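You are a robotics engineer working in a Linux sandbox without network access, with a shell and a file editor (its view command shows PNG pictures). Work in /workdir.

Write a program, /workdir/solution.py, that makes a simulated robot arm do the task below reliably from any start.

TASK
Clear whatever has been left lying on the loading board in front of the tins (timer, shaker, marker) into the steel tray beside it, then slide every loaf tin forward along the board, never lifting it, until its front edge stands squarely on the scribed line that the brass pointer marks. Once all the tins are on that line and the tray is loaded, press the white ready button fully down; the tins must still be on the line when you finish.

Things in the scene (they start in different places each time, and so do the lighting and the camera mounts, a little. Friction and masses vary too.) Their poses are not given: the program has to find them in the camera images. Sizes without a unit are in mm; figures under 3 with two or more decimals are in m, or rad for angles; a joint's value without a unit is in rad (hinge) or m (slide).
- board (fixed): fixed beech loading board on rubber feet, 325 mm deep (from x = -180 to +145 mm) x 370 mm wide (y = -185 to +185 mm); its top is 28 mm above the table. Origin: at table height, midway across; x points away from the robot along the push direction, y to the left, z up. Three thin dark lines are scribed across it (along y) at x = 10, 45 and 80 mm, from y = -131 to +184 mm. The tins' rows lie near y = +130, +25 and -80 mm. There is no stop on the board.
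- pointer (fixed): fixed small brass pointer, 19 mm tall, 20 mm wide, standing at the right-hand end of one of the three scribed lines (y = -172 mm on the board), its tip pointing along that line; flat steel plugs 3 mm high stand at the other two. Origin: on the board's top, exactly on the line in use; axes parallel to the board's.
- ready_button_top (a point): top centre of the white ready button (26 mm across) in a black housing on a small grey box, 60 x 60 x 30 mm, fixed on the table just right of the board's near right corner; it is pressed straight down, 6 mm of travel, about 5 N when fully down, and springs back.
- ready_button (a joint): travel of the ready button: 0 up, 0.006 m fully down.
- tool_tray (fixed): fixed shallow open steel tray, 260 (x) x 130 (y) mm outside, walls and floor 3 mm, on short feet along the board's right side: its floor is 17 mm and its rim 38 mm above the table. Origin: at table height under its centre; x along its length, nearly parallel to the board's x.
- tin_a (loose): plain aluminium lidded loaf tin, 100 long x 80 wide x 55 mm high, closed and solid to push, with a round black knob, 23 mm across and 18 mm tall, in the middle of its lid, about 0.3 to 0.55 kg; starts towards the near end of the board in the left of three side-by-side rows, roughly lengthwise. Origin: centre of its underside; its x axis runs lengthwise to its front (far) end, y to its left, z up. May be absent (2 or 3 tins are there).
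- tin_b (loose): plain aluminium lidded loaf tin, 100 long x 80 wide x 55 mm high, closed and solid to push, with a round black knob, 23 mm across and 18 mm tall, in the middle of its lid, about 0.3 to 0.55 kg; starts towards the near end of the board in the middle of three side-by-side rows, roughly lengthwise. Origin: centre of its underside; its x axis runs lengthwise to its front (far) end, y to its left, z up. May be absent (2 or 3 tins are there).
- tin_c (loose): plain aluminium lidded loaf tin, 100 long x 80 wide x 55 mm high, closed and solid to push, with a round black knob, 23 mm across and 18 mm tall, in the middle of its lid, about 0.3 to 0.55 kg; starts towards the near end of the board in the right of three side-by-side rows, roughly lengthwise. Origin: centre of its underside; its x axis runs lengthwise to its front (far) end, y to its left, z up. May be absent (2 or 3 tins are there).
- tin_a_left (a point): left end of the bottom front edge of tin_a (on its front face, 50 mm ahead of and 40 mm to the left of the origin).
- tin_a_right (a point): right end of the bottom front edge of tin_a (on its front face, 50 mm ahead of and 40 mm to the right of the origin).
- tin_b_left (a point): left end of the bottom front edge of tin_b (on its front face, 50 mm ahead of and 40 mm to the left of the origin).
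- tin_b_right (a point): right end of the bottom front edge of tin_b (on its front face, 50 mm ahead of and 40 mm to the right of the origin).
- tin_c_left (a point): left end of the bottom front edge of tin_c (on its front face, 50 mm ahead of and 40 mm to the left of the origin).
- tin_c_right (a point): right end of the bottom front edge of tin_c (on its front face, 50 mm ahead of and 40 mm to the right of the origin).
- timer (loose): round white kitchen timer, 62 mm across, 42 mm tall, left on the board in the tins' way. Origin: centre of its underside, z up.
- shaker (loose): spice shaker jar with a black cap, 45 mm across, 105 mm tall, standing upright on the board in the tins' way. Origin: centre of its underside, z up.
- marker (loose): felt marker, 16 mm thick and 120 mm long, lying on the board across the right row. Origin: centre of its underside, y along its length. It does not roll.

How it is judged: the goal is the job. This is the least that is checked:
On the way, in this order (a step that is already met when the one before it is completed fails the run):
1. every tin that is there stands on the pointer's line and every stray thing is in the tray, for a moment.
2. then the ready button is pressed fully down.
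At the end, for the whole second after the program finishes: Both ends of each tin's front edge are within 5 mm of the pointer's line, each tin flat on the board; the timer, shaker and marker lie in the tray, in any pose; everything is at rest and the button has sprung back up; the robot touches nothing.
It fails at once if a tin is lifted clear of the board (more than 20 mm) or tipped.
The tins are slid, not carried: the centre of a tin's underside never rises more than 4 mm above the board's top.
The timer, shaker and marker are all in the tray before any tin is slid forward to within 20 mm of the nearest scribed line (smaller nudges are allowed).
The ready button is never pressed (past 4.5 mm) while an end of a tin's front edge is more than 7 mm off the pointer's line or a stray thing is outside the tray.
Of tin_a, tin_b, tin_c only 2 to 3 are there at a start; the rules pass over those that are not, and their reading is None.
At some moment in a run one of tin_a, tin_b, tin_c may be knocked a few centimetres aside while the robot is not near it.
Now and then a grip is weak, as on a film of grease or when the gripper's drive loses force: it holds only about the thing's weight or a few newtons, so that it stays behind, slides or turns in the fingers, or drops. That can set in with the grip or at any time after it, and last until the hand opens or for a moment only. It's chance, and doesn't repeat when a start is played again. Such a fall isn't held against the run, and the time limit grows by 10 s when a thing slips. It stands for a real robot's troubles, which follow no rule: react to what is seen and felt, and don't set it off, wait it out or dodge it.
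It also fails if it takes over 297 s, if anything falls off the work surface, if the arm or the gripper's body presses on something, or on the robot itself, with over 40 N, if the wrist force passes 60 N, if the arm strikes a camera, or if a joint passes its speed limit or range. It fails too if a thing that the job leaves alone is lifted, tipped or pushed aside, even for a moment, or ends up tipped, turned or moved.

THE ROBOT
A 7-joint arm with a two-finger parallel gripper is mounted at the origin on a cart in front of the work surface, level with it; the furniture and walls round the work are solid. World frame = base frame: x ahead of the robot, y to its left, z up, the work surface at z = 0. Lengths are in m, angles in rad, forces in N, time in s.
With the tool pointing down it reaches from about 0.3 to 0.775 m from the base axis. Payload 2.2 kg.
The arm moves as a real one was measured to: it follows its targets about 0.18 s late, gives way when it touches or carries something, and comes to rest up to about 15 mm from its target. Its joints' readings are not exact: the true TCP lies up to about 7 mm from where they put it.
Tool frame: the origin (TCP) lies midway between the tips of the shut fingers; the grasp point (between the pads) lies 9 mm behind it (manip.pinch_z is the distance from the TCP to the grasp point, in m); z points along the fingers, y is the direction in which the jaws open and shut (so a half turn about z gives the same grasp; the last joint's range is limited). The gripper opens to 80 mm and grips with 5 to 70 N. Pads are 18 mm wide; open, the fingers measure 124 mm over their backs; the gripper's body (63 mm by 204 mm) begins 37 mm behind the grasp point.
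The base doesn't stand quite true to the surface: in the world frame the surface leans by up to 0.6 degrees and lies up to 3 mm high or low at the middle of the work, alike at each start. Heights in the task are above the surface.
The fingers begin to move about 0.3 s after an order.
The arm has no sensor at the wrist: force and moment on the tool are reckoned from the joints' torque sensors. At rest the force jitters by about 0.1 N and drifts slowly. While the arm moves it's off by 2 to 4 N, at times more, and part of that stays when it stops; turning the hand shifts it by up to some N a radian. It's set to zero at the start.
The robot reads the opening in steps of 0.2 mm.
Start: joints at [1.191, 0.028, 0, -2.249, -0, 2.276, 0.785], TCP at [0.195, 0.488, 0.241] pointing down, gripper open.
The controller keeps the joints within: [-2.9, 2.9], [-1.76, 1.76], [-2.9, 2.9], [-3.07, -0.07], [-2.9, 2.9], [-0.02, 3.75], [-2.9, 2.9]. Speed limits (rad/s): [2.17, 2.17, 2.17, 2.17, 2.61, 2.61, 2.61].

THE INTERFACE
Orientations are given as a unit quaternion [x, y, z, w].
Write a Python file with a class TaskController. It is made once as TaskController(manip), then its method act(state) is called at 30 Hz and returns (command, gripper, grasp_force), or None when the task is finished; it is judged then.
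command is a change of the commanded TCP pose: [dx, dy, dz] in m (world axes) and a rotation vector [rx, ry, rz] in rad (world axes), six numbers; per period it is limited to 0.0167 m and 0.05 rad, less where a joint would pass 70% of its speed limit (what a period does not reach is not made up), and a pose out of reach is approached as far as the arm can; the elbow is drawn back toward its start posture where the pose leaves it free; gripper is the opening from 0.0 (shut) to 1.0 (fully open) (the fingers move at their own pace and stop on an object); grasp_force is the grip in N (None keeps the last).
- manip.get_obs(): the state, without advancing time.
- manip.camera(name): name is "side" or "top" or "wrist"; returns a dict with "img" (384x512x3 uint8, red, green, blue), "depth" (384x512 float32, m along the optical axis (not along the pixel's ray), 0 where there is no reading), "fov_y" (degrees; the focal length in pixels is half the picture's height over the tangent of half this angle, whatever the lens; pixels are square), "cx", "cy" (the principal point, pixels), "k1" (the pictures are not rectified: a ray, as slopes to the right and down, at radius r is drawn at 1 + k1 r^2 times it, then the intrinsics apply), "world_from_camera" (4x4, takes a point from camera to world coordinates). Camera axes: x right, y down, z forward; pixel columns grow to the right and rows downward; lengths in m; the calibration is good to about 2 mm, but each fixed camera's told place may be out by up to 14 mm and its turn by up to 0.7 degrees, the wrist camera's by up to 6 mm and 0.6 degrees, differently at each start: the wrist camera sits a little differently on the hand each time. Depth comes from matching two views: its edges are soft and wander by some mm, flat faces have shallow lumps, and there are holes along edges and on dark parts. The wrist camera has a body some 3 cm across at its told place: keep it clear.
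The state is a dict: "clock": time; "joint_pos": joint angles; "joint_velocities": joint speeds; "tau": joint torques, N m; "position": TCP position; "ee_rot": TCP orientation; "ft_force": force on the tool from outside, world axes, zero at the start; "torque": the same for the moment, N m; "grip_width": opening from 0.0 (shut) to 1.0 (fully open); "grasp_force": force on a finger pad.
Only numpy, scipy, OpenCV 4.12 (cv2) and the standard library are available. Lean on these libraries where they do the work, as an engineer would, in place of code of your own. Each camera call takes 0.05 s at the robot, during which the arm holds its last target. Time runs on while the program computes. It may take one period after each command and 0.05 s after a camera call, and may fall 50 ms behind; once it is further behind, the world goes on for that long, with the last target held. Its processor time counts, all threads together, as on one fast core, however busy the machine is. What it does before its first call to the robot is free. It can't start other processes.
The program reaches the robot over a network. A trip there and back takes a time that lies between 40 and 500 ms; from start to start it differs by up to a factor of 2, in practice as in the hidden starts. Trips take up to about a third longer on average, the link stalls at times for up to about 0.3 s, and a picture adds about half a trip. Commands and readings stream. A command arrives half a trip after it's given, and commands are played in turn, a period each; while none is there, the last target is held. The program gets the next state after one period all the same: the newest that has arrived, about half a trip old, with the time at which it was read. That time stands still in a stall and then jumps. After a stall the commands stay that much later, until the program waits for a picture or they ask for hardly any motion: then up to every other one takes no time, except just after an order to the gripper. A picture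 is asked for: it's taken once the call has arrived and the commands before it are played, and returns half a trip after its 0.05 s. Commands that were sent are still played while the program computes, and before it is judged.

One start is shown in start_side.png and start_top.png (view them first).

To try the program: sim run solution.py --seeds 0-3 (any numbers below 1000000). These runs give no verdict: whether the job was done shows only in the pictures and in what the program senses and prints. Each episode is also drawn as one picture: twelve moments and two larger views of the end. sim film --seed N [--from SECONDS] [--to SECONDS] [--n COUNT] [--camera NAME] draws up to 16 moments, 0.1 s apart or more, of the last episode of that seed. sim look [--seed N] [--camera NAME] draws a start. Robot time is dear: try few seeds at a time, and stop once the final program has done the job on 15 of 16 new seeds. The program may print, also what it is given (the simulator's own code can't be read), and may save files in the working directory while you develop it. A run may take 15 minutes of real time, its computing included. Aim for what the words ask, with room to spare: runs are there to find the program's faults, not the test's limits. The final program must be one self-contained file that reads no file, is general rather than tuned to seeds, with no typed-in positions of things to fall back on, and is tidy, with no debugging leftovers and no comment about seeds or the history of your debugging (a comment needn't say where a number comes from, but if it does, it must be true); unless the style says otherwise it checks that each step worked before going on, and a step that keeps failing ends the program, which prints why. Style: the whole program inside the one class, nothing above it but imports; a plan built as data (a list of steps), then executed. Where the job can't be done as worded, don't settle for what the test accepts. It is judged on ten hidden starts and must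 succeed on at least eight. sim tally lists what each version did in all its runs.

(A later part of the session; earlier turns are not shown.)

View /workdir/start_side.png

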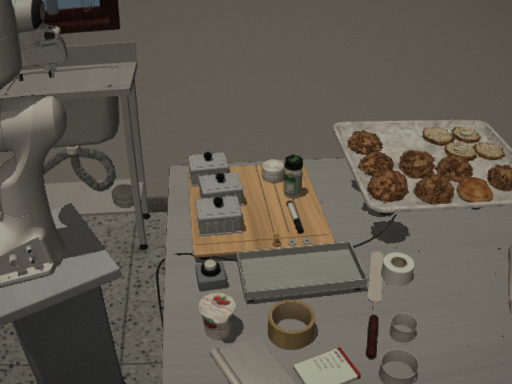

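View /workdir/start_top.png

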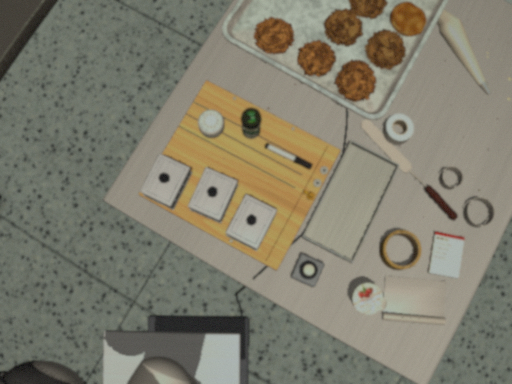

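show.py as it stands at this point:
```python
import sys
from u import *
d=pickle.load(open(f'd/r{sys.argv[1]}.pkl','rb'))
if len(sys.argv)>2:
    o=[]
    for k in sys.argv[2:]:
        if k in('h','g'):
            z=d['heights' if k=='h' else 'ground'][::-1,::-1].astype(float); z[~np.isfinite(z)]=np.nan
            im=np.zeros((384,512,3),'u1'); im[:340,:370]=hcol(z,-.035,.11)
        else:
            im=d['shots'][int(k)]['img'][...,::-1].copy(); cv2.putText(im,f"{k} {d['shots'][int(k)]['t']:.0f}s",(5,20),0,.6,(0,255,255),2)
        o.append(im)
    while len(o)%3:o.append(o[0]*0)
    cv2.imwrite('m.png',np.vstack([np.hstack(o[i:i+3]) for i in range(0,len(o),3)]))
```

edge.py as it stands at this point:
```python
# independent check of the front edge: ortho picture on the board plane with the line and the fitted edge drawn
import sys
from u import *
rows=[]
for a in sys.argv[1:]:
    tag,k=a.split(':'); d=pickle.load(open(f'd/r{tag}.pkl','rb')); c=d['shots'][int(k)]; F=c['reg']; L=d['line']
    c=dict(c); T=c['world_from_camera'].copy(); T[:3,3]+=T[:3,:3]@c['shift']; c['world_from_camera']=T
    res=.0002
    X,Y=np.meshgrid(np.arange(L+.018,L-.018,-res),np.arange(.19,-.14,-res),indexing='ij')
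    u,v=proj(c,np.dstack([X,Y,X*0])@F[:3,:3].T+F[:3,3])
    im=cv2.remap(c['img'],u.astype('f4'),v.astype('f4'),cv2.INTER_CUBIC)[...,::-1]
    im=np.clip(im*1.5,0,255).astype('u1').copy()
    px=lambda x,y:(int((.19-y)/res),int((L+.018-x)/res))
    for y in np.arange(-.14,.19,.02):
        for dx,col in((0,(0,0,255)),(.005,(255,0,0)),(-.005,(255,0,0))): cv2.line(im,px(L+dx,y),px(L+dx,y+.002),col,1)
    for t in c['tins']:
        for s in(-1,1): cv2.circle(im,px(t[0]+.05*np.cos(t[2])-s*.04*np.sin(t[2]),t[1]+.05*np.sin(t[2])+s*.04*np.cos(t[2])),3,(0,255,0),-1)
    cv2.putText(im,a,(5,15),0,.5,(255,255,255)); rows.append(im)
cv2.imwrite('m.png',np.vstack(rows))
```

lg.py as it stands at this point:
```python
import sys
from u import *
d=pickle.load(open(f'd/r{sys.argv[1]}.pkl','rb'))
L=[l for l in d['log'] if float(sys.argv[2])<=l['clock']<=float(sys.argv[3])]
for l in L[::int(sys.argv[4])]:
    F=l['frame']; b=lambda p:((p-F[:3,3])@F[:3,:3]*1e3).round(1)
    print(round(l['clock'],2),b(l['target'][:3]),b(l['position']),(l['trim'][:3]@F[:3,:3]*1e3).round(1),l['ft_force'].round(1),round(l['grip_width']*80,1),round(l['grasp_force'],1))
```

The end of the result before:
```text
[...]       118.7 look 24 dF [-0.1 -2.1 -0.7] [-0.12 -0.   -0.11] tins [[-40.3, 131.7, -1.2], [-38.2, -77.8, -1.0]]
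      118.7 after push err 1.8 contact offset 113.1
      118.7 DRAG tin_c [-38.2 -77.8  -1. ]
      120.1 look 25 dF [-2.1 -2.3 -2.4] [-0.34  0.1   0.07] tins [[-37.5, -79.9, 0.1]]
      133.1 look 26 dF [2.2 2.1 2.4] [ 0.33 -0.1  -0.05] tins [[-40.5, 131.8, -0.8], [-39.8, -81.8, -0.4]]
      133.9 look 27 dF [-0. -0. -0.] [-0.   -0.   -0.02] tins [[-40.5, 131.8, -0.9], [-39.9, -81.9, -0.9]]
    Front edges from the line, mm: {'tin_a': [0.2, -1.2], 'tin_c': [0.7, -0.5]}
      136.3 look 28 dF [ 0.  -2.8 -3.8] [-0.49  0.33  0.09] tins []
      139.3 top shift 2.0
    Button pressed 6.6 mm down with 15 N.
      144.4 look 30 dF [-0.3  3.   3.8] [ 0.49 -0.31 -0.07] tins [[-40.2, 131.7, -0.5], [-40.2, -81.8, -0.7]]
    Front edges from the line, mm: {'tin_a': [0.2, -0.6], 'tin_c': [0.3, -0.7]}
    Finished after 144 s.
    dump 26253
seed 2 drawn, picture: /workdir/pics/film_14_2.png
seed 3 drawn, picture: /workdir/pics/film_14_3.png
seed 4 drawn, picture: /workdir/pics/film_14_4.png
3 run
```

```bash
cd /workdir; python3 show.py 26253 23 24 25 26 17 28; cp m.png m2.png; python3 edge.py 25244:32 25244:30 26669:32 26253:30 26253:24; python3 lg.py 25244 62 66 6; python3 lg.py 26253 53 67 15
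python3 - <<'E'
import cv2,numpy as np
a=[cv2.imread(f'/workdir/pics/film_14_{i}.png')[675:] for i in (2,3,4)]
cv2.imwrite('/workdir/m3.png',np.vstack(a))
E
```

View /workdir/m.png

View /workdir/m3.png

```text
62.02 [ 64.7 -79.5   1.5] [ 63.8 -79.5   3.5] [ 6.9  0.6 -4.5] [ 0.8 -0.9  0.2] 48.0 0.0
62.22 [ 64.7 -79.5   1.5] [ 64.4 -79.4   0.8] [ 6.9  0.6 -4.5] [ 1.  -0.   1.1] 48.0 0.0
62.42 [ 64.7 -79.5   1.5] [ 65.  -79.3   1. ] [ 6.9  0.6 -4.5] [ 1.5 -0.5  0.7] 48.0 0.0
62.62 [ 64.7 -79.5   1.5] [ 65.2 -79.3   1.1] [ 6.9  0.6 -4.5] [ 1.2 -0.8  0.6] 48.0 0.0
62.83 [ 64.7 -79.5   1.5] [ 65.2 -79.3   1. ] [ 6.9  0.6 -4.5] [ 1.1 -1.   0.5] 46.8 0.0
63.02 [ 64.7 -79.5   1.5] [ 65.2 -79.3   1. ] [ 6.9  0.6 -4.5] [ 1.2 -0.9  0.6] 29.8 0.0
63.23 [ 64.7 -79.5   1.5] [ 65.3 -79.3   1.1] [ 6.9  0.6 -4.5] [ 1.3 -0.7  0.7] 14.3 30.0
63.42 [ 64.7 -79.5   2.4] [ 65.3 -79.3   1.1] [6.9 0.3 5. ] [ 1.7 -0.9  0.6] 14.3 16.2
63.6 [ 64.7 -79.5   8.9] [ 65.3 -79.3   1. ] [6.7 0.2 5.2] [ 1.9 -1.   0.8] 14.3 15.9
63.83 [ 64.7 -79.5  19.9] [ 68.1 -79.    3.2] [6.2 0.1 5.2] [ 0.8 -1.4 -0.3] 14.3 15.9
64.03 [ 64.7 -79.5  32.1] [ 70.7 -78.7   7.7] [ 4.7 -0.1  5.1] [-0.8 -1.5 -1.1] 14.3 15.9
64.21 [ 64.7 -79.5  42. ] [ 72.6 -78.6  16.2] [ 2.5 -0.4  5.1] [-1.1 -1.6 -0.6] 14.3 15.9
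64.41 [ 64.7 -79.5  46.4] [ 73.9 -78.6  29.1] [-0.1 -0.7  4.9] [-0.1 -2.6 -1.3] 14.3 15.9
64.62 [ 64.7 -79.5  46.5] [ 74.2 -78.6  41.7] [-0.5 -0.7  4.9] [ 0.3  0.6 -0.5] 14.3 15.9
64.83 [ 64.1 -79.5  46.5] [ 73.7 -78.6  47.8] [-1.  -0.7  4.9] [-0.  -3.2  0.6] 14.3 15.9
65.33 [ 42.3 -79.5  46.5] [ 72.7 -78.7  47.9] [-3.4 -1.   4.5] [ 0.6 -1.4 -0.6] 14.3 15.9
65.53 [ 20.6 -79.5  46.5] [ 67.9 -78.8  46.5] [-5.4 -1.2  4.2] [ 0.5 -4.2 -0.4] 14.3 15.9
65.7 [ 20.  -79.5  46.5] [ 49.5 -78.6  44.2] [-5.4 -1.3  4.2] [-0.2 -1.8 -1.4] 14.3 15.9
65.9 [ 20.  -75.5  48.7] [ 28.4 -74.2  46.9] [-5.5 -1.4  4.2] [-0.3 -1.  -1.3] 14.3 15.9
53.0 [ 52.4 -64.9 150. ] [ 42.  -67.3 152.8] [0. 0. 0.] [ 5.4  6.1 -0.7] 80.0 0.0
54.6 [ 51.8 -70.2 145.6] [ 46.  -68.6 148.5] [0. 0. 0.] [4.  8.  0.7] 80.0 0.0
55.11 [ 56.9 -75.7 138.4] [ 47.8 -75.5 145.2] [0. 0. 0.] [6.6 8.6 0.2] 64.0 0.0
55.6 [ 61.7 -80.9 131.6] [ 51.9 -81.3 137.6] [0. 0. 0.] [6.9 7.1 0.6] 64.0 0.0
56.08 [ 62.8 -82.  130. ] [ 55.3 -84.6 132.3] [0. 0. 0.] [9.  6.9 0.5] 64.0 0.0
56.6 [ 62.8 -82.  115.5] [ 56.1 -84.7 131.9] [1.8 1.5 0.1] [ 9.3  5.1 -0.5] 64.0 0.0
57.09 [ 62.8 -82.   65.9] [ 56.3 -83.3 119.5] [6.3 3.9 0.4] [7.5 7.4 1. ] 64.0 0.0
57.58 [ 62.8 -82.   28.7] [ 59.3 -80.8  70.8] [9.8 3.3 0.6] [9.6 5.4 1.2] 64.0 0.0
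58.1 [ 62.8 -82.   26.7] [ 63.7 -81.4  31.4] [10.3  3.1  0.6] [7.3 4.5 1.3] 64.0 0.0
58.6 [ 62.8 -82.   26.7] [ 66.  -80.8  30.2] [ 8.6  2.5 -1.4] [7.4 4.5 0.3] 64.0 0.0
59.1 [ 62.8 -82.   26.7] [ 65.5 -80.5  29. ] [ 6.3  1.4 -3.7] [7.4 5.9 1.7] 64.0 0.0
59.57 [ 62.8 -82.   26.7] [ 65.1 -80.5  26.6] [ 4.5  0.3 -4.4] [8.7 6.1 1.4] 64.0 0.0
60.1 [ 62.8 -82.   26.7] [ 65.2 -80.7  25.9] [ 2.7 -0.8 -3.9] [8.9 5.9 1.3] 64.0 0.0
60.59 [ 62.8 -82.   26.7] [ 65.4 -81.4  25.9] [ 0.8 -1.6 -3.3] [7.4 6.  2.3] 64.0 0.0
61.1 [ 62.8 -82.   26.7] [ 65.4 -82.   25.9] [-1.2 -1.8 -2.7] [7.2 5.5 0.8] 64.0 0.0
61.6 [ 62.8 -82.   26.7] [ 64.7 -82.2  25.1] [-2.9 -1.7 -1.8] [7.5 3.5 1. ] 64.0 0.0
62.09 [ 62.8 -82.   17.2] [ 63.9 -82.   24.2] [-4.  -1.7 -1.1] [8.  5.3 0.6] 64.0 0.0
62.6 [ 62.8 -82.    1.8] [ 60.7 -82.4  19.3] [-3.9 -1.6 -1.1] [8.  4.7 0.2] 64.0 0.0
63.1 [ 62.8 -82.    1.2] [ 58.1 -82.7   3.3] [-3.6 -1.6 -1.2] [7.1 4.9 1.2] 64.0 0.0
63.59 [ 62.8 -82.    1.2] [ 58.1 -82.7   2.7] [-0.3 -1.2 -2.2] [8.  5.5 1.8] 64.0 0.0
64.09 [ 62.8 -82.    1.2] [ 58.1 -82.6   2.6] [ 3.2 -0.7 -3.2] [8.1 5.  1.7] 64.0 0.0
64.58 [ 62.8 -82.    1.2] [ 59.  -82.5   1.8] [ 6.6 -0.3 -3.9] [9.1 5.7 1. ] 64.0 0.0
65.1 [ 62.8 -82.    1.2] [ 62.  -82.1   1. ] [ 6.8 -0.3 -3.9] [ 8.6  4.4 -0.5] 64.0 0.0
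65.59 [ 62.8 -82.    1.2] [ 62.2 -82.1   1. ] [ 6.8 -0.3 -3.9] [8.9 5.1 0. ] 19.4 0.0
66.09 [ 62.8 -82.    8.6] [ 63.  -81.9   1.6] [ 7.  -0.4  5. ] [8.9 5.5 0.3] 14.3 30.0
66.59 [ 62.8 -82.   37.5] [ 68.6 -81.   16.4] [ 3.9 -1.   4.9] [ 8.6  5.8 -2.1] 14.3 30.0
```

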